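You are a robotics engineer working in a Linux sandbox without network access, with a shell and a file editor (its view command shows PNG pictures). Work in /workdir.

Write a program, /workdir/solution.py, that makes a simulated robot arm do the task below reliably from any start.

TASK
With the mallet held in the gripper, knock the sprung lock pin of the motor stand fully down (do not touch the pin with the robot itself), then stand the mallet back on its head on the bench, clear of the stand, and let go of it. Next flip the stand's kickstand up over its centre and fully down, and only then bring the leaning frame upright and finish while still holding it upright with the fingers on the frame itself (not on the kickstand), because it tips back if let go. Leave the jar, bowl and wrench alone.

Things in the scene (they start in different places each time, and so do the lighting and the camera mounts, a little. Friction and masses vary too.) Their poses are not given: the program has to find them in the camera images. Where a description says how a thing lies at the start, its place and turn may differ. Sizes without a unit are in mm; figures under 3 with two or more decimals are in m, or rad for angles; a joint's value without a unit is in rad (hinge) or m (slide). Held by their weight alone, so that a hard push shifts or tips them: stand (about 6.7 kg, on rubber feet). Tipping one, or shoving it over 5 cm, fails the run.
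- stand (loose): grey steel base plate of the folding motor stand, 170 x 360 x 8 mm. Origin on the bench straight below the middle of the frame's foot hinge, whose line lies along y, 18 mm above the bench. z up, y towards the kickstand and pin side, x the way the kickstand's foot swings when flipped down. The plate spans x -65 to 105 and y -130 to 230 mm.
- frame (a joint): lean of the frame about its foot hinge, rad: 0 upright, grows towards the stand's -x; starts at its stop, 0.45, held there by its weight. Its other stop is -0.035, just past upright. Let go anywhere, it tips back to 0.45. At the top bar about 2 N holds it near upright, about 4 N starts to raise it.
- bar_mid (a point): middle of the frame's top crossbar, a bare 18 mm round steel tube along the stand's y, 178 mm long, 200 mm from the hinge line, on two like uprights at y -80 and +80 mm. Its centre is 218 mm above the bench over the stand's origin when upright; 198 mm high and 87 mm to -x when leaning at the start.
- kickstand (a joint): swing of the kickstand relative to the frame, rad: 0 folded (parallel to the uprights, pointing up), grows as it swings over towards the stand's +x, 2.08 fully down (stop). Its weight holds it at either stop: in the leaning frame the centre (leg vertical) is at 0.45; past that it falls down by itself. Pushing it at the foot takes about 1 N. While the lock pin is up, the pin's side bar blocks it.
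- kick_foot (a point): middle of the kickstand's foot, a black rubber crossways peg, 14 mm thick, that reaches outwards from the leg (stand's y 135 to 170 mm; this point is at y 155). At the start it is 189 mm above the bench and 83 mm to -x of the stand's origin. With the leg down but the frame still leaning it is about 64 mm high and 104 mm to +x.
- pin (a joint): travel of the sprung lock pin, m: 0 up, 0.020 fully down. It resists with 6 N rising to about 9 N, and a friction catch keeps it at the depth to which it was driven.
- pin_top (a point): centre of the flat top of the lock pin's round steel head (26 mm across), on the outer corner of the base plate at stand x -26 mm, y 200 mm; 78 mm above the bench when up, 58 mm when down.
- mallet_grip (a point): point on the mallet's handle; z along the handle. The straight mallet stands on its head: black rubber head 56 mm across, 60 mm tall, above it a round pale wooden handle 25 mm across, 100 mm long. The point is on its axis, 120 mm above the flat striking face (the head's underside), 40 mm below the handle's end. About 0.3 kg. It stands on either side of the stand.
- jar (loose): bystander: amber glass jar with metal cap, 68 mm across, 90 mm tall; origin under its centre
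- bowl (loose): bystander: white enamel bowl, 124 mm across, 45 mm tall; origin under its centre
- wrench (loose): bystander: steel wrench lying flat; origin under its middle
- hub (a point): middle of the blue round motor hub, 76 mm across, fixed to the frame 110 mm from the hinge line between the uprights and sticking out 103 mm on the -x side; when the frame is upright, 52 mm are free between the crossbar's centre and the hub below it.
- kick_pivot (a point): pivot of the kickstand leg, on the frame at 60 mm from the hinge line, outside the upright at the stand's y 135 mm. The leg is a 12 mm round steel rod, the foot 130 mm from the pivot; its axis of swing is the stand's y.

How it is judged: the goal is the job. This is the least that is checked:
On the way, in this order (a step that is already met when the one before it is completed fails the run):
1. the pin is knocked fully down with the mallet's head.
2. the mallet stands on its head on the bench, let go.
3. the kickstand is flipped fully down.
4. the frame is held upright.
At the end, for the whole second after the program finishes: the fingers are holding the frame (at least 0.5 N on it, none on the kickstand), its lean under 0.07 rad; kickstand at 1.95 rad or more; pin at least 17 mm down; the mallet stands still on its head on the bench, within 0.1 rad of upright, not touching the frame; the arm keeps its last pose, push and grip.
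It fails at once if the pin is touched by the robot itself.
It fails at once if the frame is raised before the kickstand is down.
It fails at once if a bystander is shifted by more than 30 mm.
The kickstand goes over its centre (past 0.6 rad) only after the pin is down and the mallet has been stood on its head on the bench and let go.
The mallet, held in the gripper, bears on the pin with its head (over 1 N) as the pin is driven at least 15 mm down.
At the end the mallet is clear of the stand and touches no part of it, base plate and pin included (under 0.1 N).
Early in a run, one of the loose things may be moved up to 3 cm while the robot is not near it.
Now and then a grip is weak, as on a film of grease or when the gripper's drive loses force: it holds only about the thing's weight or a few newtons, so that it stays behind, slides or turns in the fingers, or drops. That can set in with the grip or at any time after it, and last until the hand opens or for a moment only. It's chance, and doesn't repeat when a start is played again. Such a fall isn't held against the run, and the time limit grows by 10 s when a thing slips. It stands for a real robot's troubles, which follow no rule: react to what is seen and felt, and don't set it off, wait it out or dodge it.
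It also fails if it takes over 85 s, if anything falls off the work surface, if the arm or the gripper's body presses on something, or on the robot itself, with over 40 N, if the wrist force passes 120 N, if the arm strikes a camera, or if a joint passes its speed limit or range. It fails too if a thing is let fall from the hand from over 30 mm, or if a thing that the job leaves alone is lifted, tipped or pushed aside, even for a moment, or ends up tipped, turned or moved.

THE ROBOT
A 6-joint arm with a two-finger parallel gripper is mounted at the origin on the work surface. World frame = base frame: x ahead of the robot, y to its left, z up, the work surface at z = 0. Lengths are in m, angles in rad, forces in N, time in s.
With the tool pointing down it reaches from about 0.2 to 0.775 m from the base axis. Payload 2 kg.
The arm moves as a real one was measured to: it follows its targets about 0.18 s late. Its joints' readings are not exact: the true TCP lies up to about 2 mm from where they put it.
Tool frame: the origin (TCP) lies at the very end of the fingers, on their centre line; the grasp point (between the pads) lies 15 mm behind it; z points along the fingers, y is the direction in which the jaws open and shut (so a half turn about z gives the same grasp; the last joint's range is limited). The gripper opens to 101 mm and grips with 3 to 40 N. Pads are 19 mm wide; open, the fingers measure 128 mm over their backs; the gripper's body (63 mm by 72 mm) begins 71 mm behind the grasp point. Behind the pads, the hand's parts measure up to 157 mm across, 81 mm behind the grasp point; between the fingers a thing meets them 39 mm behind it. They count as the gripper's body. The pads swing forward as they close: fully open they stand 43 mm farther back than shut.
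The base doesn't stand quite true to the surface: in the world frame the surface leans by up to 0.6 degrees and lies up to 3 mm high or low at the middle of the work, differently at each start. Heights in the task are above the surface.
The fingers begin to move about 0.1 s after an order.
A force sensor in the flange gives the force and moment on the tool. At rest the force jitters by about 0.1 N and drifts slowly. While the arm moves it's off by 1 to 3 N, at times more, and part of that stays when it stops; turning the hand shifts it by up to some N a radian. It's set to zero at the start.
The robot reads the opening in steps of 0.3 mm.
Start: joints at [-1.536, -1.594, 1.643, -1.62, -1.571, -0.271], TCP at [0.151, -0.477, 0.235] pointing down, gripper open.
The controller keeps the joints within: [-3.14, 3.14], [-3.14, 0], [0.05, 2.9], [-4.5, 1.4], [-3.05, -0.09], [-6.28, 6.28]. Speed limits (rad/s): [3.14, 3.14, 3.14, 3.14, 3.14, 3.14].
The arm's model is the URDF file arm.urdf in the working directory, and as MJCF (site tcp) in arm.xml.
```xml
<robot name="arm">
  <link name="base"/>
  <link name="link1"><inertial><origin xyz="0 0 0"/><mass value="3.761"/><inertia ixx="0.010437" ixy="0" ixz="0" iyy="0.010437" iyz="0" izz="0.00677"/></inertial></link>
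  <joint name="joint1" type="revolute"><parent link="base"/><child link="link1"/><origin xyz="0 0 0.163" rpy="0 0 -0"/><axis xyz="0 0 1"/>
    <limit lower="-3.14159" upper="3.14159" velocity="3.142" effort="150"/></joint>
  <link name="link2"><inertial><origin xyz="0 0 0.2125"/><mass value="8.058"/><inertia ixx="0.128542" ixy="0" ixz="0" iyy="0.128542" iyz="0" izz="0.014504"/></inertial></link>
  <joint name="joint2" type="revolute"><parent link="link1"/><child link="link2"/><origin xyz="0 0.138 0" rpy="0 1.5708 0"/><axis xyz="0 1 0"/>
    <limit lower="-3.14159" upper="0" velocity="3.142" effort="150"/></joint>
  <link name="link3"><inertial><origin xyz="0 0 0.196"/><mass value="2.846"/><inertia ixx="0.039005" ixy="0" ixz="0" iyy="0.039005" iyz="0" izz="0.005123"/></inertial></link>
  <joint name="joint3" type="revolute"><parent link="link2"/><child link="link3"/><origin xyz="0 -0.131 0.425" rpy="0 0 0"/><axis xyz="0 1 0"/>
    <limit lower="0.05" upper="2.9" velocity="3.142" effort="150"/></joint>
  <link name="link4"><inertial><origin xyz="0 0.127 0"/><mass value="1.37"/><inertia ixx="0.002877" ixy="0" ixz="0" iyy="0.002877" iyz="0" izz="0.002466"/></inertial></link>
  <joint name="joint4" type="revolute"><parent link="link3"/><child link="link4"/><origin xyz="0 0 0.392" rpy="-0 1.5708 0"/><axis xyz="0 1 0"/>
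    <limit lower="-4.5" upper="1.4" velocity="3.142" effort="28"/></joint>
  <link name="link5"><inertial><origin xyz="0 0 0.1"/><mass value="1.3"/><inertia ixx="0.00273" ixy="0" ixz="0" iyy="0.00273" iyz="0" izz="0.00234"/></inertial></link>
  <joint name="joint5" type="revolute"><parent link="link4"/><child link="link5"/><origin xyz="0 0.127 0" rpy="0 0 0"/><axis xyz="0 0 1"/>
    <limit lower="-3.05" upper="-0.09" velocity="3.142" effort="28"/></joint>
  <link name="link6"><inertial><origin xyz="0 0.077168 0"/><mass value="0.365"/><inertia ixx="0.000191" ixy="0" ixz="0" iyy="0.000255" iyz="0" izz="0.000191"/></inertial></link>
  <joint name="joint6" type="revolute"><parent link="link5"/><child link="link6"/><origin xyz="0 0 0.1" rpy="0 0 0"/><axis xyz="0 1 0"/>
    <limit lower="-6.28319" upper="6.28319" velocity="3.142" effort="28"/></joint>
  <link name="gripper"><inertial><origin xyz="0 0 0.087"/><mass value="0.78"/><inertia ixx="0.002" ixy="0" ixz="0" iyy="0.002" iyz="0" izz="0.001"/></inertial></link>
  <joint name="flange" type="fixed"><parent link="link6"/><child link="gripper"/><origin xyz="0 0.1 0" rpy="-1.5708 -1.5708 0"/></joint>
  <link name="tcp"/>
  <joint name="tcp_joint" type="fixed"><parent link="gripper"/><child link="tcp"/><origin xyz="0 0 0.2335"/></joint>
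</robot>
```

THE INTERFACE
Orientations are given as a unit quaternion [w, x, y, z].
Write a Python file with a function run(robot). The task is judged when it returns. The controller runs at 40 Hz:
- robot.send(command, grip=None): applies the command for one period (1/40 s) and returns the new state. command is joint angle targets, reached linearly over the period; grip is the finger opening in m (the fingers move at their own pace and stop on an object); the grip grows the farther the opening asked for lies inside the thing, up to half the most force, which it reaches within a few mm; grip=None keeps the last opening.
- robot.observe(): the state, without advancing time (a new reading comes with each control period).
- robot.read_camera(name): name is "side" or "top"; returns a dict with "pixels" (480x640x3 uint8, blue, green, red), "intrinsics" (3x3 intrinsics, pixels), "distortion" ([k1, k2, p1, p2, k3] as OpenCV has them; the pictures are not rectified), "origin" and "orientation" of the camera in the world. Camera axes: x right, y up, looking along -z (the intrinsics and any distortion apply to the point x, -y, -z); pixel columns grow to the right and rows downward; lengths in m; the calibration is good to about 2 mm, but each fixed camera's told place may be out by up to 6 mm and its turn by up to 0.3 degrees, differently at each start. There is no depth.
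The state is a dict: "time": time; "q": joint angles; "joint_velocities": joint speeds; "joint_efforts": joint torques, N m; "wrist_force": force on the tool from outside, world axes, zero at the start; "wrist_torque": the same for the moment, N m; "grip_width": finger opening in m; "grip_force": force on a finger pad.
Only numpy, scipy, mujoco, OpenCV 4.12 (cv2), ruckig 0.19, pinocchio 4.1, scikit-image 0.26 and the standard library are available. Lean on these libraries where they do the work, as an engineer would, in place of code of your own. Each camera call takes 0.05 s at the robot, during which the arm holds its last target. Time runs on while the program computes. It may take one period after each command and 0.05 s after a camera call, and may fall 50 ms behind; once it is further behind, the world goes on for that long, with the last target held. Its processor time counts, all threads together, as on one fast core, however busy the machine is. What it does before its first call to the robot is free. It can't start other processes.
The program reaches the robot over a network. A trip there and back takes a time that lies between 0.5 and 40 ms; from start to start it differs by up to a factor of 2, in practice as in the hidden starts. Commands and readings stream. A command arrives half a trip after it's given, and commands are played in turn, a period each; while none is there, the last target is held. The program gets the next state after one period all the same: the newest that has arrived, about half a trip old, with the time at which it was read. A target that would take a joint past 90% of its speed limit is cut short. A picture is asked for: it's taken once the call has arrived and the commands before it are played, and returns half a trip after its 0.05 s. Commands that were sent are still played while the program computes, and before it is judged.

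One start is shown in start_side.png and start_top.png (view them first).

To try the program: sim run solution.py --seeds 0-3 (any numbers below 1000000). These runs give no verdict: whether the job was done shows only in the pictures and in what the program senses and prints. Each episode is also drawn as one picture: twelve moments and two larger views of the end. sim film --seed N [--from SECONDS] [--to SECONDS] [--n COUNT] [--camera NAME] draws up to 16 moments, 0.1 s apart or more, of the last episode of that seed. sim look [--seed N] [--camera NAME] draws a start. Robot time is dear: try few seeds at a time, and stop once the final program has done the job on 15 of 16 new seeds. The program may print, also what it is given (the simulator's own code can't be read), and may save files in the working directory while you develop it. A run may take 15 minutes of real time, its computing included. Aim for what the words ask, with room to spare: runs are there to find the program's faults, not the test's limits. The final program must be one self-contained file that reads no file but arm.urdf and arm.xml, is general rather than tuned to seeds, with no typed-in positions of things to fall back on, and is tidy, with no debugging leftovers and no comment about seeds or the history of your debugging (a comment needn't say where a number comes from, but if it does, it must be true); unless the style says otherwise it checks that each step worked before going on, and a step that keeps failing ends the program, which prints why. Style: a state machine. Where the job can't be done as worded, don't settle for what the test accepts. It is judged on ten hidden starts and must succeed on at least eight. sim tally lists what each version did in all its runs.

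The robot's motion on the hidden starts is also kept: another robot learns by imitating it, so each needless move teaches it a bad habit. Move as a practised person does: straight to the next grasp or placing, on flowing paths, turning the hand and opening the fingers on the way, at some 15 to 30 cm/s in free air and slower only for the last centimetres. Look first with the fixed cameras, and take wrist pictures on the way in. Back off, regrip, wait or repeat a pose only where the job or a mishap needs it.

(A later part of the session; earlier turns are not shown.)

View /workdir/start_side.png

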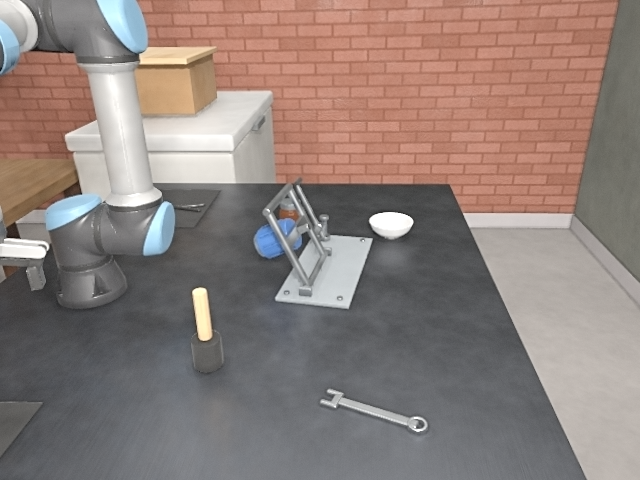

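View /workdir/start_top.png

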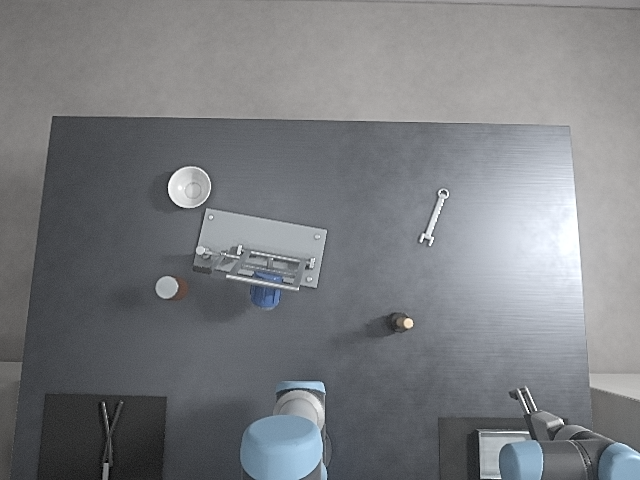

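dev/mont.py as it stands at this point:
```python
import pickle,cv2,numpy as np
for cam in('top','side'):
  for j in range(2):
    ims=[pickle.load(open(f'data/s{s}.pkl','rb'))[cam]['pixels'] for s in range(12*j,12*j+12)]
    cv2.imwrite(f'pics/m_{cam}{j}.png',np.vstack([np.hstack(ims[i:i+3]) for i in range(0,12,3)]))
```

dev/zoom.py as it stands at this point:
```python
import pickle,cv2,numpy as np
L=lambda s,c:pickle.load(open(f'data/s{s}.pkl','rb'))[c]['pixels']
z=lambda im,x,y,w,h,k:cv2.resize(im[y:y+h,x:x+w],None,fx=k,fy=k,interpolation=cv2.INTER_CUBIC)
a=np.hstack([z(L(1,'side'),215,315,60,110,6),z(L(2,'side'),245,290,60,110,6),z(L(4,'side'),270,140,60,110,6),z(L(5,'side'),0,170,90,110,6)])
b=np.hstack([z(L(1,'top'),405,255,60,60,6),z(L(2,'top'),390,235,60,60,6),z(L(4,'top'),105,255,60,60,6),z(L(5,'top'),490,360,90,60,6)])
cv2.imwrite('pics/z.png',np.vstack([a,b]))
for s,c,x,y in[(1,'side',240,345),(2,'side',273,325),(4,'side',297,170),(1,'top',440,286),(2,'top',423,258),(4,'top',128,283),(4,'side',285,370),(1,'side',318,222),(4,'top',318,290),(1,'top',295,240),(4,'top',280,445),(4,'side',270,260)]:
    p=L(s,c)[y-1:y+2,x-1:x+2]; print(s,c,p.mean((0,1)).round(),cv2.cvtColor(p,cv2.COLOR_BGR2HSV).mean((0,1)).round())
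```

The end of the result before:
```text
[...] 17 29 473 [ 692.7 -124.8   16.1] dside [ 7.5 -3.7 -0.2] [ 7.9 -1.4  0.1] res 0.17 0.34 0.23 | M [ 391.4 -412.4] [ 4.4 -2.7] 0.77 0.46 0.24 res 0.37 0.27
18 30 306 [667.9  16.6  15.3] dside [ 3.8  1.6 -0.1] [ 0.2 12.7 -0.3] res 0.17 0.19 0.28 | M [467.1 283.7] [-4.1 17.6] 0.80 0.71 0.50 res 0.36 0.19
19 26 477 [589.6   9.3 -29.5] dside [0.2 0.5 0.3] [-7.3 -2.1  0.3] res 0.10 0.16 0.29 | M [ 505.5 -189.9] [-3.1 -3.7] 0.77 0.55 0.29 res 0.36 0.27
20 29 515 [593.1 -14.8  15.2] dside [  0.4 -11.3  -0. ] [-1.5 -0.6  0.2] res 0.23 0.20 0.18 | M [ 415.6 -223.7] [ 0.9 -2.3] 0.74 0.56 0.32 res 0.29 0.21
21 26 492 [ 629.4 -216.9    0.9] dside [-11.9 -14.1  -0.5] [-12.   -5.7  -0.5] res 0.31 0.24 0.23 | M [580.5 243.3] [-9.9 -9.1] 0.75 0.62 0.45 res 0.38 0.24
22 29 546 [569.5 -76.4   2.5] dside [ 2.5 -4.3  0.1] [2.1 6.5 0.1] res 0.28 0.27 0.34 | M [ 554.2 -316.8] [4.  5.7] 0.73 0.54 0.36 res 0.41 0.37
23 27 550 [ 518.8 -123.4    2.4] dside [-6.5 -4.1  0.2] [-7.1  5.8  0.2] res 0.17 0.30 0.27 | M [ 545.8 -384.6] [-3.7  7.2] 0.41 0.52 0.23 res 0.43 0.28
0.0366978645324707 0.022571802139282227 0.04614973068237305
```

```bash
cd /workdir; cat > dev/p1_head.py <<'E'
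"""Knock the lock pin down with the mallet, flip the kickstand, hold the frame upright.

The job is a state machine (class Job).  Poses come from fitting the outlines of the base plate and
of the mallet's handle to the two fixed cameras; heights at contact come from the wrist force.
Units are m, rad, N and s.  A pose on the bench is (x, y, z, yaw).
"""
from collections import Counter, deque

import cv2
import mujoco
import numpy as np
from scipy.interpolate import BSpline
from scipy.ndimage import distance_transform_edt, gaussian_filter1d
from scipy.optimize import least_squares
from scipy.spatial.transform import Rotation, Slerp
from skimage.graph import MCP_Geometric

DT = 1 / 40
UP = np.array([0.0, 0.0, 1.0])

# The stand, in its own frame.
PLATE = np.array([[-0.065, -0.13, 0.008], [0.105, -0.13, 0.008], [0.105, 0.23, 0.008], [-0.065, 0.23, 0.008]])
PIN_TOP = np.array([-0.026, 0.2, 0.078])
PIN_TRAVEL = 0.02
HINGE_HEIGHT = 0.018
BAR_REACH, BAR_WIDTH, UPRIGHT_Y = 0.2, 0.018, 0.08
PIVOT_REACH, LEG_LENGTH, LEG_WIDTH, LEG_Y, FOOT_Y, FOOT_WIDTH = 0.06, 0.13, 0.012, 0.135, 0.155, 0.014
LEAN_AT_REST, KICK_DOWN = 0.45, 2.08
HUB_CENTRE = np.array([-0.105, 0.0, 0.11])  # of the blue seen from above, with the frame leaning

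# The mallet, along its axis from the striking face.
HEAD_RADIUS, HEAD_HEIGHT, HANDLE_WIDTH, MALLET_LENGTH = 0.028, 0.06, 0.025, 0.16

# The hand.
PAD_DEPTH = 0.015  # grasp point behind the TCP
FINGER_THICKNESS = 0.0135
SQUEEZE = 0.01  # opening asked for inside a thing, for the full grip
MALLET_OPENING, BAR_OPENING = 0.065, 0.05
MALLET_HOLD = 0.114  # TCP above the striking face; leaves 8 mm between the handle's end and the palm
CARRY_HEIGHT = 0.12  # striking face above the bench; clears the jar and the pin
REACH = (0.27, 0.77)

FREE_SPEED, NEAR_SPEED, FEEL_SPEED = 0.28, 0.08, 0.015
ACCELERATION, TURN_RATE = 0.9, 1.4


class Failure(Exception):
    """The job cannot go on; the message says why."""


def unit(v):
    return v / np.linalg.norm(v, axis=-1, keepdims=True)


def heading(angle):
    return np.array([np.cos(angle), np.sin(angle), 0.0])


def place(pose, points):
    """World coordinates of points given in the frame of a pose on the bench."""
    c, s = np.cos(pose[3]), np.sin(pose[3])
    return np.asarray(points) @ np.array([[c, s, 0], [-s, c, 0], [0, 0, 1]]) + pose[:3]


def on_frame(lean, reach, y):
    """A point of the frame in the stand's coordinates."""
    return np.array([-reach * np.sin(lean), y, HINGE_HEIGHT + reach * np.cos(lean)])


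def on_leg(kick, reach, y):
    """A point of the kickstand in the stand's coordinates, with the frame leaning."""
    swing = kick - LEAN_AT_REST
    return on_frame(LEAN_AT_REST, PIVOT_REACH, y) + reach * np.array([np.sin(swing), 0, np.cos(swing)])


def cylinder(start, end, radius):
    """Points round both rims of a cylinder."""
    axis = unit(np.subtract(end, start))
    u = unit(np.cross(axis, np.eye(3)[np.argmin(abs(axis))]))
    a = np.linspace(0, 2 * np.pi, 24, endpoint=False)[:, None]
    ring = radius * (np.cos(a) * u + np.sin(a) * np.cross(axis, u))
    return np.concatenate([start + ring, end + ring])


def grid(xs, ys):
    """Points of a grid at height 0, shape (len(xs), len(ys), 3)."""
    x, y = np.meshgrid(xs, ys, indexing="ij")
    return np.dstack([x, y, np.zeros_like(x)])


E
cat > dev/p2_vision.py <<'E'
# ---------------------------------------------------------------------------------------- vision

HANDLE = cylinder(HEAD_HEIGHT * UP, MALLET_LENGTH * UP, HANDLE_WIDTH / 2)


def sample(image, uv):
    """Bilinear samples of an image at an array of pixel positions."""
    rows = uv.astype(np.float32).reshape(len(uv), -1, 2)
    values = cv2.remap(image, rows, None, cv2.INTER_LINEAR, borderMode=cv2.BORDER_REPLICATE)
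    return values.reshape(uv.shape[:-1] + image.shape[2:])


class View:
    """One picture with its camera.  `mount` corrects the told place (3) and turn (3)."""

    def __init__(self, shot, mount=np.zeros(6)):
        self.pixels = shot["pixels"]
        self.matrix = np.asarray(shot["intrinsics"], float)
        self.distortion = np.asarray(shot["distortion"], float)
        self.told_origin = np.asarray(shot["origin"], float)
        self.told_axes = Rotation.from_quat(np.roll(shot["orientation"], -1)).as_matrix() * [1, -1, -1]
        blue, _, red = cv2.split(self.pixels)
        self.grey = cv2.cvtColor(self.pixels, cv2.COLOR_BGR2GRAY).astype(np.float32)
        self.warmth = red.astype(np.float32) - blue
        self.set_mount(mount)

    def set_mount(self, mount):
        self.origin = self.told_origin + mount[:3]
        self.axes = cv2.Rodrigues(mount[3:])[0] @ self.told_axes

    def project(self, points):
        local = (points - self.origin) @ self.axes
        x, y = local[..., 0] / local[..., 2], local[..., 1] / local[..., 2]
        k1, k2, p1, p2, k3 = self.distortion
        r2 = x * x + y * y
        gain = 1 + r2 * (k1 + r2 * (k2 + r2 * k3)) + 2 * (p1 * y + p2 * x)
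        xy = np.stack([x * gain + p2 * r2, y * gain + p1 * r2], axis=-1)
        return xy * self.matrix.diagonal()[:2] + self.matrix[:2, 2]

    def point_at_height(self, uv, height):
        xy = cv2.undistortPoints(np.reshape(uv, (1, 1, 2)), self.matrix, self.distortion).ravel()
        ray = self.axes @ np.append(xy, 1)
        return self.origin + ray * (height - self.origin[2]) / ray[2]

    def colour_mask(self, low, high):
        return cv2.inRange(cv2.cvtColor(self.pixels, cv2.COLOR_BGR2HSV), low, high)

    def outline(self, shape, pose, spacing):
        """Points on the silhouette of a convex shape, in its frame, and their outward pixel normals."""
        uv = self.project(place(pose, shape))
        first = cv2.convexHull(uv.astype(np.float32), returnPoints=False).ravel()
        second = np.roll(first, -1)
        sides = uv[second] - uv[first]
        lengths = np.linalg.norm(sides, axis=1)
        ends = np.cumsum(lengths)
        along = np.arange(spacing / 2, ends[-1], spacing)
        i = np.searchsorted(ends, along)
        share = ((ends[i] - along) / lengths[i])[:, None]
        points = shape[first[i]] * share + shape[second[i]] * (1 - share)
        return points, unit(sides[i, ::-1] * [1, -1])

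    def step(self, image, points, normals, gap):
        """How much higher the image is just inside outline points than just outside."""
        uv = self.project(points)
        return sample(image, uv - gap * normals) - sample(image, uv + gap * normals)


class Edges:
    """Edges found in one view along an outline, for fitting the pose of the thing it belongs to."""

    def __init__(self, view, image, pose, points, normals, search):
        uv = view.project(place(pose, points))
        offsets = np.arange(-search - 1, search + 1.01, 0.5)
        profiles = sample(image, uv[:, None] + offsets[:, None] * normals[:, None])
        fall = profiles[:, :-2] - profiles[:, 2:]
        k = fall[:, 1:-1].argmax(axis=1) + 1
        before, peak, after = (fall[np.arange(len(k)), k + d] for d in (-1, 0, 1))
        shift = offsets[k + 1] + 0.25 * np.clip((before - after) / np.minimum(before - 2 * peak + after, -1e-6), -1, 1)
        found = peak >= np.maximum(np.maximum(before, after), 6)
        self.view, self.points, self.normals = view, points[found], normals[found]
        self.uv = (uv + shift[:, None] * normals)[found]

    def misfit(self, pose):
        """Pixel distances to the edges, compressed so that stray edges count for little."""
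        distance = np.sum((self.view.project(place(pose, self.points)) - self.uv) * self.normals, axis=1)
        return 0.3 * np.sign(distance) * np.sqrt(np.log1p((distance / 0.6) ** 2))


def plate_edges(view, pose, search):
    """The rim of the plate's top, without the sides where its lower rim shows as a second edge."""
    points, normals = view.outline(PLATE, pose, 4)
    world = place(pose, points)
    side_seen = np.sum((view.project(world * [1, 1, 0] + pose[2] * UP) - view.project(world)) * normals, axis=1)
    single = side_seen < 1.2
    return Edges(view, view.grey, pose, points[single], normals[single], search)


def handle_edges(view, pose, search, shape=HANDLE):
    return Edges(view, view.warmth, pose, *view.outline(shape, pose, 1.5), search)


def refine(views, pose, find_edges, freedom=(0.01, 0.01, 1e-4, 0.1)):
    """Fit a pose to the edges near its outline; `freedom` is how far each coordinate may be out."""
    for search in (4, 2):
        edges, guess = [find_edges(view, pose, search) for view in views], pose

        def misfit(change):
            return np.concatenate([e.misfit(guess + change * freedom) for e in edges] + [change])

        pose = guess + least_squares(misfit, np.zeros(4), method="lm", xtol=1e-2, ftol=1e-3).x * freedom
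    return pose


def reconcile(views, stand, mallet):
    """Share the cameras' disagreement out between their mounts; returns mounts, stand and mallet."""
    edges = [(plate_edges(view, refine([view], stand, plate_edges), 2),
              handle_edges(view, refine([view], refine([view], mallet, handle_edges), handle_edges), 2))
             for view in views]
    spread = np.concatenate([[0.003] * 3 + [0.0025] * 3] * len(views) + [[0.05, 0.05, 0.0025, 0.1]] * 2)

    def unpack(x):
        x = x * spread
        return x[:-8].reshape(-1, 6), stand + x[-8:-4], mallet + x[-4:] * [1, 1, 1, 0]

    def misfit(x):
        mounts, stand_pose, mallet_pose = unpack(x)
        parts = [x]
        for view, mount, (plate, handle) in zip(views, mounts, edges):
            view.set_mount(mount)
            parts += [plate.misfit(stand_pose), handle.misfit(mallet_pose)]
        return np.concatenate(parts)

    best = least_squares(misfit, np.zeros(len(spread)), method="lm", xtol=1e-3, ftol=1e-3).x
    misfit(best)
    return unpack(best)


def plate_match(views, pose, shifts):
    """How well the plate's bright outline matches at each shift of a pose: up to 1."""
    total = 0
    for view in views:
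        points, normals = view.outline(PLATE, pose, 10)
        steps = view.step(view.grey, place(pose, points) + shifts[:, None], normals, 2.5)
        total += np.clip(steps / 30, -1, 1).mean(axis=1)
    return total / len(views)


def search_plate(views, guesses, span):
    """The best matching pose within `span` of any of the guesses, and its match."""
    steps = np.arange(-span, span + 1e-6, 0.008)
    shifts = grid(steps, steps).reshape(-1, 3)
    matches = np.array([plate_match(views, guess, shifts) for guess in guesses])
    i, k = np.unravel_index(matches.argmax(), matches.shape)
    return guesses[i] + np.append(shifts[k], 0), matches[i, k]


def find_stand(top):
    """Search for the plate all round the blue hub."""
    blue = cv2.morphologyEx(top.colour_mask((105, 80, 60), (125, 255, 255)), cv2.MORPH_CLOSE, np.ones((5, 5)))
    blue = cv2.morphologyEx(blue, cv2.MORPH_OPEN, np.ones((5, 5)))
    _, _, stats, centres = cv2.connectedComponentsWithStats(blue)
    for blob in np.argsort(-stats[1:, cv2.CC_STAT_AREA])[:4] + 1:
        hub = top.point_at_height(centres[blob], HUB_CENTRE[2])
        guesses = [np.append(hub - place([0, 0, 0, yaw], HUB_CENTRE), yaw) for yaw in np.arange(-np.pi, np.pi, 0.06)]
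        pose, match = search_plate([top], guesses, 0.032)
        if match > 0.6:
            return refine([top], pose, plate_edges)
    return None


def wood_map(view):
    """High on narrow patches of pale wood colour, negative beside them."""
    mask = view.colour_mask((7, 35, 100), (32, 140, 255)).astype(np.float32) / 255
    return cv2.blur(mask, (3, 3)) - cv2.blur(mask, (33, 33))


def handle_match(views, spots, axis):
    """How much wood each view shows along `axis` (points relative to a spot), for each of the spots."""
    return np.array([sample(wood_map(view), view.project(spots[:, None] + axis)).mean(axis=1) for view in views])


def find_standing_mallet(views, spots):
    """The pose of a mallet standing near one of the spots, or None."""
    matches = handle_match(views, spots, np.outer(np.linspace(0.068, 0.155, 6), UP))
    best = matches.sum(axis=0).argmax()
    seeing = [view for view, match in zip(views, matches[:, best]) if match > 0.3]
    return refine(seeing, np.append(spots[best], 0), handle_edges) if seeing else None


def rod_match(view, stand, start, end, width):
    """How strongly both edges of a rod of the stand show in a view: up to 1."""
    axis = place(stand, np.linspace(start, end, 14))
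    across = unit(np.cross(axis[-1] - axis[0], axis[0] - view.origin)) * width / 2
    normal = unit(view.project(axis[0] + across) - view.project(axis[0]))
    strengths = [np.minimum(abs(view.step(view.grey, axis + side * across, normal, 1.0)) / 30, 1) for side in (-1, 1)]
    return np.sqrt(strengths[0] * strengths[1]).mean()


E
cat > dev/tv.py <<'E'
exec(open('dev/p1_head.py').read()+open('dev/p2_vision.py').read())
import pickle,time
np.set_printoptions(precision=1,suppress=True,linewidth=200)
for s in range(24):
    d=pickle.load(open(f'data/s{s}.pkl','rb')); t0=time.process_time(); V=[View(d['top']),View(d['side'])]
    st=find_stand(V[0]); t1=time.process_time()
    sp=grid(np.arange(.2,.78,.006),np.arange(-.55,.55,.006)).reshape(-1,3); sp=sp[np.hypot(sp[:,0],sp[:,1])<.78]
    m=find_standing_mallet(V,sp); t2=time.process_time()
    mt=refine(V[:1],m,handle_edges)
    mo,st2,m2=reconcile(V,st,m); t3=time.process_time()
    k=[1e3,1e3,1e3,57.3]
    ms=refine(V[1:],m2,handle_edges); ss=refine(V[1:],st2,plate_edges)
    ks=np.arange(0,2.2,.04); r=np.array([rod_match(V[1],st2,on_leg(a,.04,LEG_Y),on_leg(a,.12,LEG_Y),LEG_WIDTH) for a in ks])
    ls=np.arange(-.05,.5,.01); q=np.array([sum(rod_match(V[1],st2,on_frame(a,.04,y),on_frame(a,.19,y),BAR_WIDTH) for y in(-.08,.08))/2 for a in ls])
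    print(s,st2*k,(st2-st)*k,'M',(m2-mt)*k,'side only',((ms-m2)*k)[:2],((ss-st2)*k),'pm %.2f %.2f'%tuple(plate_match([v],st2,np.zeros((1,3)))[0] for v in V),'leg %.2f %.2f dn %.2f lean %.2f %.2f'%(ks[r.argmax()],r.max(),r[-5:].max(),ls[q.argmax()],q.max()))
print(t1-t0,t2-t1,t3-t2)
E
OMP_NUM_THREADS=1 OPENBLAS_NUM_THREADS=1 python dev/tv.py
```

```text
0 [ 651.8 -188.8    0.3   -4.9] [-0.8 -0.   0.3  0.1] M [-2.7 -1.7  0.6 -0.1] side only [-0.5  1.4] [ 0.1 -0.  -0.  -0. ] pm 0.93 0.68 leg 0.00 0.84 dn 0.30 lean 0.46 0.72
1 [664.3   0.   -1.4  -5.3] [ 3.  -3.5 -1.4 -0. ] M [ 0.3 -4.  -0.2 -0. ] side only [-0.1  0.1] [ 0.5 -1.   0.  -0. ] pm 0.92 0.85 leg 1.64 0.51 dn 0.29 lean 0.44 0.60
2 [610.2   2.3   1.9   3.2] [ 0.4  0.1  1.9 -0.2] M [ 3.8 -3.5 -1.3  0. ] side only [ 0.2 -0.8] [-0.2  3.   0.  -0.2] pm 0.96 0.69 leg 0.00 0.40 dn 0.31 lean 0.46 0.54
3 [ 568.7 -130.9    0.9  -19. ] [ 2.4 -0.2  0.9  0. ] M [ 2.1 -0.9 -1.   0.1] side only [ 0.5 -3.5] [0.3 0.4 0.  0.2] pm 0.75 0.87 leg 0.00 0.99 dn 0.27 lean 0.46 0.75
4 [542.9 -52.8  -0.   -5.3] [ 6.8 -1.7 -0.   1.7] M [-0.3 -1.7  0.1  0.2] side only [-0.6  1.1] [0.4 0.2 0.  0. ] pm 0.67 0.75 leg 0.00 1.00 dn 0.29 lean 0.44 0.66
5 [581.5 -40.3  -0.3 -21.3] [-0.1  0.5 -0.3  0.2] M [-2.7 -0.6  0.8 -0.4] side only [-1.3  3.6] [2.2 2.5 0.  0.3] pm 0.94 0.83 leg 0.00 0.86 dn 0.33 lean 0.46 0.72
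6 [660.4  71.3   1.2  -2.1] [-0.   1.1  1.2 -0.2] M [ 1.1  1.8  0.1 -0.5] side only [-0.1  3.1] [-0.1  0.9  0.  -0.2] pm 0.93 0.86 leg 0.00 0.92 dn 0.32 lean 0.47 0.71
7 [571.2 -14.9   1.6 -19.5] [-2.2  0.9  1.6  0.1] M [-2.1  1.1 -0.5 -0.1] side only [-0.  -0.2] [0.6 2.2 0.  0.4] pm 0.91 0.77 leg 0.00 1.00 dn 0.24 lean 0.48 0.77
8 [615.2  32.9  -0.1   1.3] [-0.1 -1.  -0.1 -0.1] M [-0.3 -1.2 -0.   0. ] side only [-0.1  0.2] [ 0.1 -0.8  0.  -0.1] pm 0.94 0.79 leg 0.00 0.81 dn 0.30 lean 0.44 0.62
9 [637.4  45.2  -0.1   2.3] [-5.  -1.2 -0.1  0. ] M [-5.5 -0.3 -0.1 -0.1] side only [-0.7  1.4] [-0.4  0.2 -0.  -0. ] pm 0.95 0.81 leg 1.72 0.67 dn 0.38 lean 0.44 0.45
10 [ 632.1 -173.5    1.   -28.4] [1.9 1.6 1.  0.1] M [ 0.7  0.6 -0.5 -0.2] side only [ 0.5 -3.6] [1.2 1.7 0.  0. ] pm 0.89 0.87 leg 0.04 1.00 dn 0.25 lean 0.43 0.75
11 [631.5 -13.2   0.1 -16.1] [ 4.1 -0.6  0.1  0. ] M [ 2.4 -1.2 -0.2  0. ] side only [-0.9 -0.7] [ 1.3  3.2  0.  -0.1] pm 0.90 0.87 leg 0.00 0.88 dn 0.23 lean 0.45 0.72
12 [630.   40.6   0.7   6.8] [-3.1 -0.4  0.7 -0. ] M [-1.6 -0.7 -0.7  0.4] side only [0.3 0.1] [-0.4 -0.2  0.  -0.1] pm 1.00 0.76 leg 1.56 0.64 dn 0.27 lean 0.45 0.59
13 [543.8   2.4   1.2   4.9] [-5.4 -0.5  1.2 -0.1] M [ 0.4 11.1 -0.5 -0.3] side only [-0.3  5.7] [-0.5  0.3  0.  -0.1] pm 0.62 0.79 leg 0.00 0.36 dn 0.22 lean 0.45 0.49
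14 [582.3 -45.3   0.  -10.7] [-0.9 -2.5  0.   0. ] M [-2.1 -3.2 -0.5 -0. ] side only [ 0.3 -5.3] [ 0.2  0.1  0.  -0.1] pm 0.63 0.90 leg 0.00 0.84 dn 0.46 lean 0.47 0.67
15 [516.6  20.8  -0.6 -27.7] [ 0.9 -0.7 -0.6  0. ] M [ 0.2 -0.5  0.6 -0. ] side only [-0.4  1.5] [ 1.  -0.1 -0.  -0. ] pm 0.91 0.80 leg 0.00 1.00 dn 0.30 lean 0.46 0.83
16 [ 568.7 -170.6    1.1  -29.5] [2.5 1.1 1.1 0. ] M [ 1.8  0.2 -0.3  0.2] side only [ 0.1 -0.9] [ 1.2  1.2  0.  -0.2] pm 0.99 0.87 leg 0.00 0.95 dn 0.23 lean 0.43 0.77
17 [ 695.4 -125.1    1.    16.1] [ 2.8 -0.2  1.  -0.1] M [ 2.3 -2.1 -1.2 -0.1] side only [ 0.1 -0.3] [ 0.2  0.4  0.  -0. ] pm 0.83 0.63 leg 0.04 0.64 dn 0.32 lean 0.45 0.86
18 [668.1  17.6   0.8  15.3] [0.3 1.  0.8 0. ] M [-1.3  0.2  0.4 -0. ] side only [-0.7  2.9] [-0.4  3.7  0.  -0.1] pm 0.94 0.76 leg 0.08 0.59 dn 0.39 lean 0.45 0.77
19 [588.5   8.4   0.9 -29.4] [-1.2 -0.9  0.9  0.1] M [-1.9 -1.6 -1.3 -0. ] side only [ 0.2 -1.6] [1.  0.7 0.  0.7] pm 0.58 0.84 leg 0.00 0.96 dn 0.29 lean 0.49 0.80
20 [591.9 -15.4   0.   15.1] [-1.1 -0.6  0.  -0.1] M [ 0.5  0.   0.1 -0. ] side only [-0.1  0.4] [ 0.1 -1.4  0.  -0. ] pm 0.93 0.69 leg 0.00 0.54 dn 0.27 lean 0.46 0.55
21 [ 625.4 -218.5   -0.5    0.9] [-4.  -1.5 -0.5 -0. ] M [-1.7  2.4  0.2 -0. ] side only [-0.2  0.4] [-4.  -0.1  0.  -0.6] pm 0.86 0.85 leg 0.00 0.52 dn 0.30 lean 0.47 0.47
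22 [570.4 -74.8   1.3   2.5] [1.2 1.6 1.3 0.1] M [ 4.7  0.  -0.7  0.1] side only [-0.1  1.9] [-0.1  0.8  0.   0.1] pm 0.97 0.83 leg 0.00 0.99 dn 0.26 lean 0.46 0.60
23 [ 515.3 -121.5    0.9    2.4] [-3.6  1.9  0.9 -0. ] M [-0.3  2.4 -0.1  0. ] side only [-0.1  1.5] [-0.5 -0.5  0.   0. ] pm 0.62 0.74 leg 0.00 0.99 dn 0.28 lean 0.46 0.69
0.034332078000000266 0.021277051999999852 0.04329699300000023
```

```bash
cd /workdir; cat > dev/ov.py <<'E'
exec(open('dev/p1_head.py').read()+open('dev/p2_vision.py').read())
import pickle,time,sys
def crop(v,c,w,h,k,edges):
    x,y=(v.project(c)-[w/2,h/2]).astype(int); im=cv2.resize(v.pixels[y:y+h,x:x+w],None,fx=k,fy=k,interpolation=cv2.INTER_CUBIC)
    for E,p in edges:
        for u in E.uv: cv2.circle(im,tuple(((u-[x,y]+.5)*k).astype(int)),2,(0,0,255),-1)
        for u in v.project(place(p,E.points)): cv2.circle(im,tuple(((u-[x,y]+.5)*k).astype(int)),1,(0,255,0),-1)
    return im
rows=[]
for s in map(int,sys.argv[1:]):
    d=pickle.load(open(f'data/s{s}.pkl','rb')); V=[View(d['top']),View(d['side'])]
    st=find_stand(V[0])
    sp=grid(np.arange(.2,.78,.006),np.arange(-.55,.55,.006)).reshape(-1,3); sp=sp[np.hypot(sp[:,0],sp[:,1])<.78]
    m=find_standing_mallet(V,sp); mo,st,m=reconcile(V,st,m)
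    rows.append(np.hstack([crop(v,place(st,[.02,.03,0]),160,120,3,[(plate_edges(v,st,2),st)]) for v in V]+[crop(v,m[:3]+.11*UP,50,60,6,[(handle_edges(v,m,2),m)]) for v in V]))
cv2.imwrite('pics/z.png',np.vstack(rows))
E
python dev/ov.py 4 13 19 23
```

View /workdir/pics/z.png

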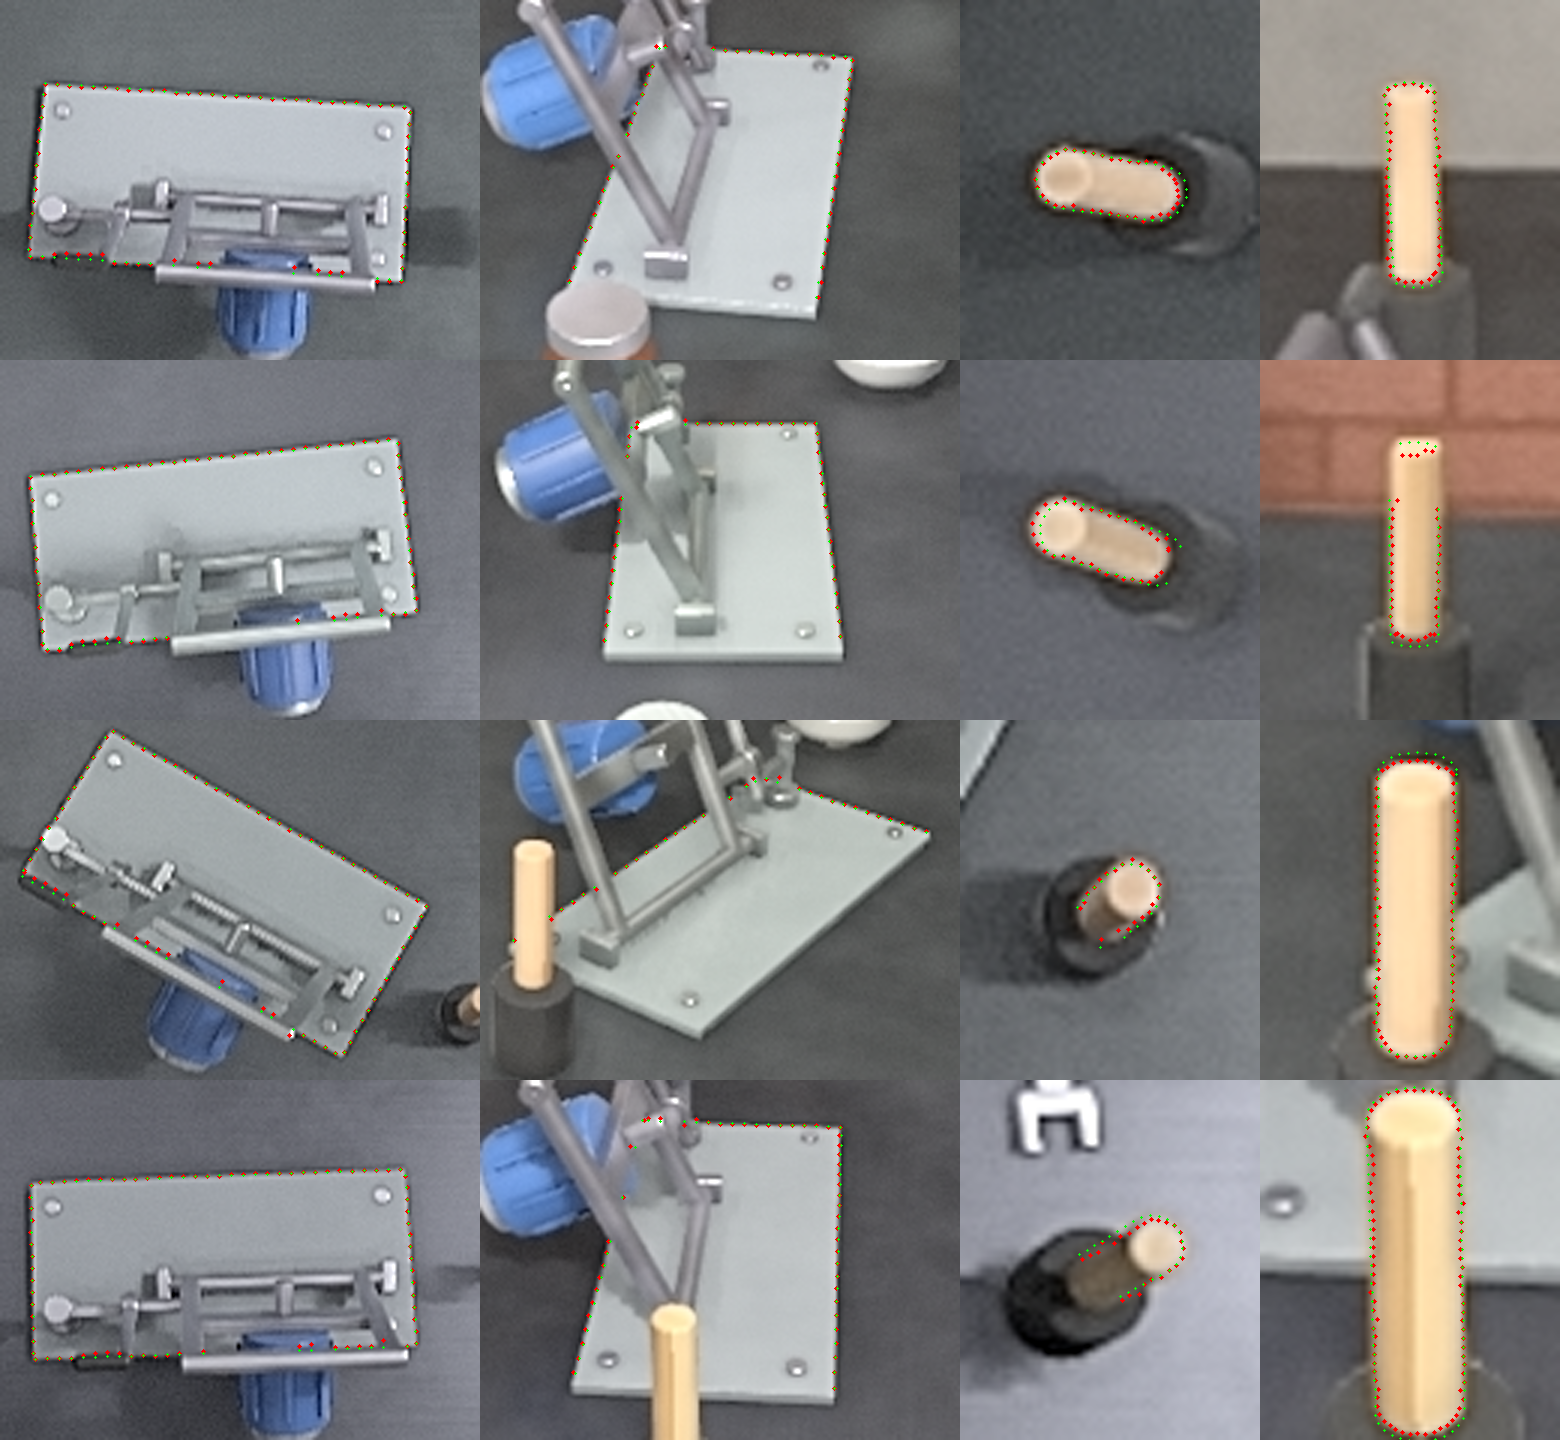

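```bash
cd /workdir; python - <<'E'
p='dev/p2_vision.py'; s=open(p).read()
s=s.replace('''        blue, _, red = cv2.split(self.pixels)
''','').replace("self.warmth = red.astype(np.float32) - blue","self.warmth = cv2.transform(self.pixels.astype(np.float32), np.array([[-1.7, 1.7, 0.5]]))  # bright yellow")
s=s.replace("np.maximum(before, after), 6)","np.maximum(before, after), 8)")
s=s.replace("return 0.3 * np.sign(distance) * np.sqrt(np.log1p((distance / 0.6) ** 2))","return 0.5 * distance / (1 + (distance / 0.3) ** 2) ** 0.25")
s=s.replace('''        points, normals = view.outline(PLATE, pose, 10)
        steps = view.step(view.grey, place(pose, points) + shifts[:, None], normals, 2.5)
''','''        points, normals = view.outline(PLATE, pose, 10)
        bare = points[:, 0] > PLATE[0, 0] + 0.005  # the frame leans over the remaining side
        steps = view.step(view.grey, place(pose, points[bare]) + shifts[:, None], normals[bare], 2.5)
''')
open(p,'w').write(s)
E
OMP_NUM_THREADS=1 OPENBLAS_NUM_THREADS=1 python dev/tv.py | cut -c1-150
```

```text
0 [ 651.8 -188.7    0.1   -4.9] [-0.9  0.1  0.1  0.1] M [-2.6 -0.9  0.6  0.2] side only [-0.5  1.4] [ 0.1 -0.1 -0.   0. ] pm 0.99 0.77 leg 0.00 0.86 d
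1 [664.4   0.1  -1.3  -5.3] [ 3.  -3.4 -1.3  0. ] M [ 0.2 -4.7 -0.2  0. ] side only [-0.  -0.4] [ 0.3 -1.5  0.  -0. ] pm 1.00 0.88 leg 1.64 0.52 dn 0.
2 [610.4   3.    1.3   3.3] [ 0.4  0.7  1.3 -0.2] M [ 2.   0.1 -0.7  0. ] side only [ 0.3 -0.7] [-0.3  2.6  0.  -0.2] pm 1.00 0.69 leg 0.00 0.41 dn 0.
3 [ 568.7 -130.9    0.5  -19. ] [ 2.7 -0.3  0.5  0.2] M [ 2.2 -0.5 -0.7 -0. ] side only [ 0.6 -4.7] [0.3 0.4 0.  0.1] pm 1.00 0.97 leg 0.00 0.99 dn 0.
4 [542.7 -52.5  -0.1  -5.3] [ 1.  -0.4 -0.1  0. ] M [-0.4 -0.9  0.2 -0. ] side only [-0.9  0.9] [0.7 0.3 0.  0.1] pm 1.00 0.77 leg 0.00 1.00 dn 0.29 l
5 [580.9 -40.2  -0.2 -21.3] [-0.7  0.6 -0.2  0.1] M [-2.2  0.1  0.8  0.2] side only [-1.8  4.1] [2.6 2.2 0.  0.4] pm 1.00 0.91 leg 0.00 0.86 dn 0.33 l
6 [660.5  71.4   1.   -2.1] [ 0.   1.2  1.  -0.2] M [ 1.1  1.7  0.2 -0.1] side only [0.  1.3] [-0.2  1.5  0.  -0.2] pm 0.96 0.89 leg 0.00 0.93 dn 0.34
7 [571.3 -14.7   1.4 -19.5] [-2.1  1.1  1.4  0.1] M [-1.6  0.9 -0.2 -0. ] side only [-0.1 -0. ] [0.4 2.1 0.  0.5] pm 1.00 0.94 leg 0.00 0.99 dn 0.25 l
8 [615.1  33.1  -0.1   1.3] [-0.3 -0.7 -0.1 -0.1] M [-0.1 -0.7 -0.   0.1] side only [-0.   0.1] [ 0.  -1.1  0.  -0.1] pm 1.00 0.81 leg 0.00 0.76 dn 0.
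9 [637.5  45.3  -0.2   2.3] [-5.  -1.  -0.2  0. ] M [-5.4 -1.   0.1  0. ] side only [-0.4  0.5] [-0.8 -0.  -0.  -0. ] pm 1.00 0.85 leg 1.72 0.67 dn 0.
10 [ 632.2 -174.    -0.   -28.4] [ 2.   1.  -0.   0.1] M [0.6 1.2 0.8 0. ] side only [-1.2  5.5] [1.2 1.4 0.  0. ] pm 0.97 0.95 leg 0.04 1.00 dn 0.25 
11 [631.2 -13.1  -0.3 -16.1] [ 3.7 -0.5 -0.3  0. ] M [ 2.  -0.8  0.1 -0.1] side only [-0.5  0. ] [ 1.9  4.8  0.  -0. ] pm 1.00 0.91 leg 0.00 0.90 dn 0
12 [630.3  41.2   0.1   6.8] [-3.   0.2  0.1  0. ] M [-0.8  0.5  0.3 -0.1] side only [0.  0.9] [-0.6 -0.3  0.  -0.1] pm 1.00 0.93 leg 1.56 0.64 dn 0.2
13 [544.2   2.6   0.5   4.8] [-4.8 -0.4  0.5 -0.1] M [-3.7  0.6  0.2  0. ] side only [-0.1  1.6] [-0.6 -0.   0.  -0.1] pm 1.00 0.80 leg 0.00 0.36 dn 0
14 [582.1 -44.9  -0.2 -10.8] [-0.8 -2.3 -0.2  0.1] M [-1.9 -2.8 -0.3  0. ] side only [ 0.3 -5.7] [ 0.1 -0.8  0.  -0. ] pm 1.00 0.89 leg 0.00 0.76 dn 0
15 [516.6  20.9  -0.2 -27.7] [ 0.9 -0.6 -0.2  0. ] M [ 0.6 -0.6 -0.   0. ] side only [-0.4  0.9] [ 0.7 -0.1 -0.   0. ] pm 1.00 0.96 leg 0.00 1.00 dn 0
16 [ 568.7 -170.7    0.8  -29.5] [ 2.3  1.3  0.8 -0.1] M [ 1.7  0.5 -0.2  0.1] side only [ 0.1 -0.6] [ 1.3  1.6  0.  -0.2] pm 1.00 0.94 leg 0.00 0.93 
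17 [ 695.7 -125.2    0.9   16.1] [ 3.  -0.4  0.9 -0. ] M [ 2.4 -2.8 -1.1  0. ] side only [ 0.2 -0.6] [ 0.1  0.9  0.  -0.1] pm 0.97 0.75 leg 0.04 0.64 
18 [668.2  17.7   0.5  15.3] [0.3 1.  0.5 0. ] M [-1.   0.4  0.7  0. ] side only [-0.6  3.7] [-0.1  2.7  0.  -0.1] pm 1.00 0.82 leg 0.08 0.59 dn 0.37 
19 [588.1   8.3   0.6 -29.4] [-1.7 -0.9  0.6  0. ] M [-2.3 -1.5 -1.   0.1] side only [ 0.  -1.3] [1.9 1.2 0.  0.8] pm 1.00 0.84 leg 0.00 1.00 dn 0.30 
20 [592.1 -15.4  -0.1  15.1] [-1.  -0.7 -0.1 -0.1] M [ 0.1  0.3  0.1 -0. ] side only [-0.   0.5] [-0.1 -1.3  0.  -0.1] pm 0.99 0.72 leg 0.00 0.55 dn 0
21 [ 625.6 -218.6   -0.4    0.9] [-3.7 -1.8 -0.4 -0. ] M [-1.3  3.1  0.1 -0. ] side only [-0.3 -0.4] [-4.6 -0.3  0.  -0.6] pm 0.91 0.91 leg 0.00 0.46 
22 [570.5 -74.8   0.9   2.6] [1.1 1.5 0.9 0.1] M [ 1.6  1.4 -0.2  0.1] side only [-0.2  2.8] [-0.   1.1  0.   0.1] pm 1.00 0.82 leg 0.00 0.99 dn 0.26 
23 [ 515.3 -121.9    0.7    2.4] [-3.6  1.5  0.7 -0.1] M [-1.   2.   0.1  0.1] side only [-0.   0.4] [-0.5 -0.2  0.   0.1] pm 0.99 0.84 leg 0.00 0.99 
0.038525577000000144 0.024206908000000027 0.05013763999999998
```

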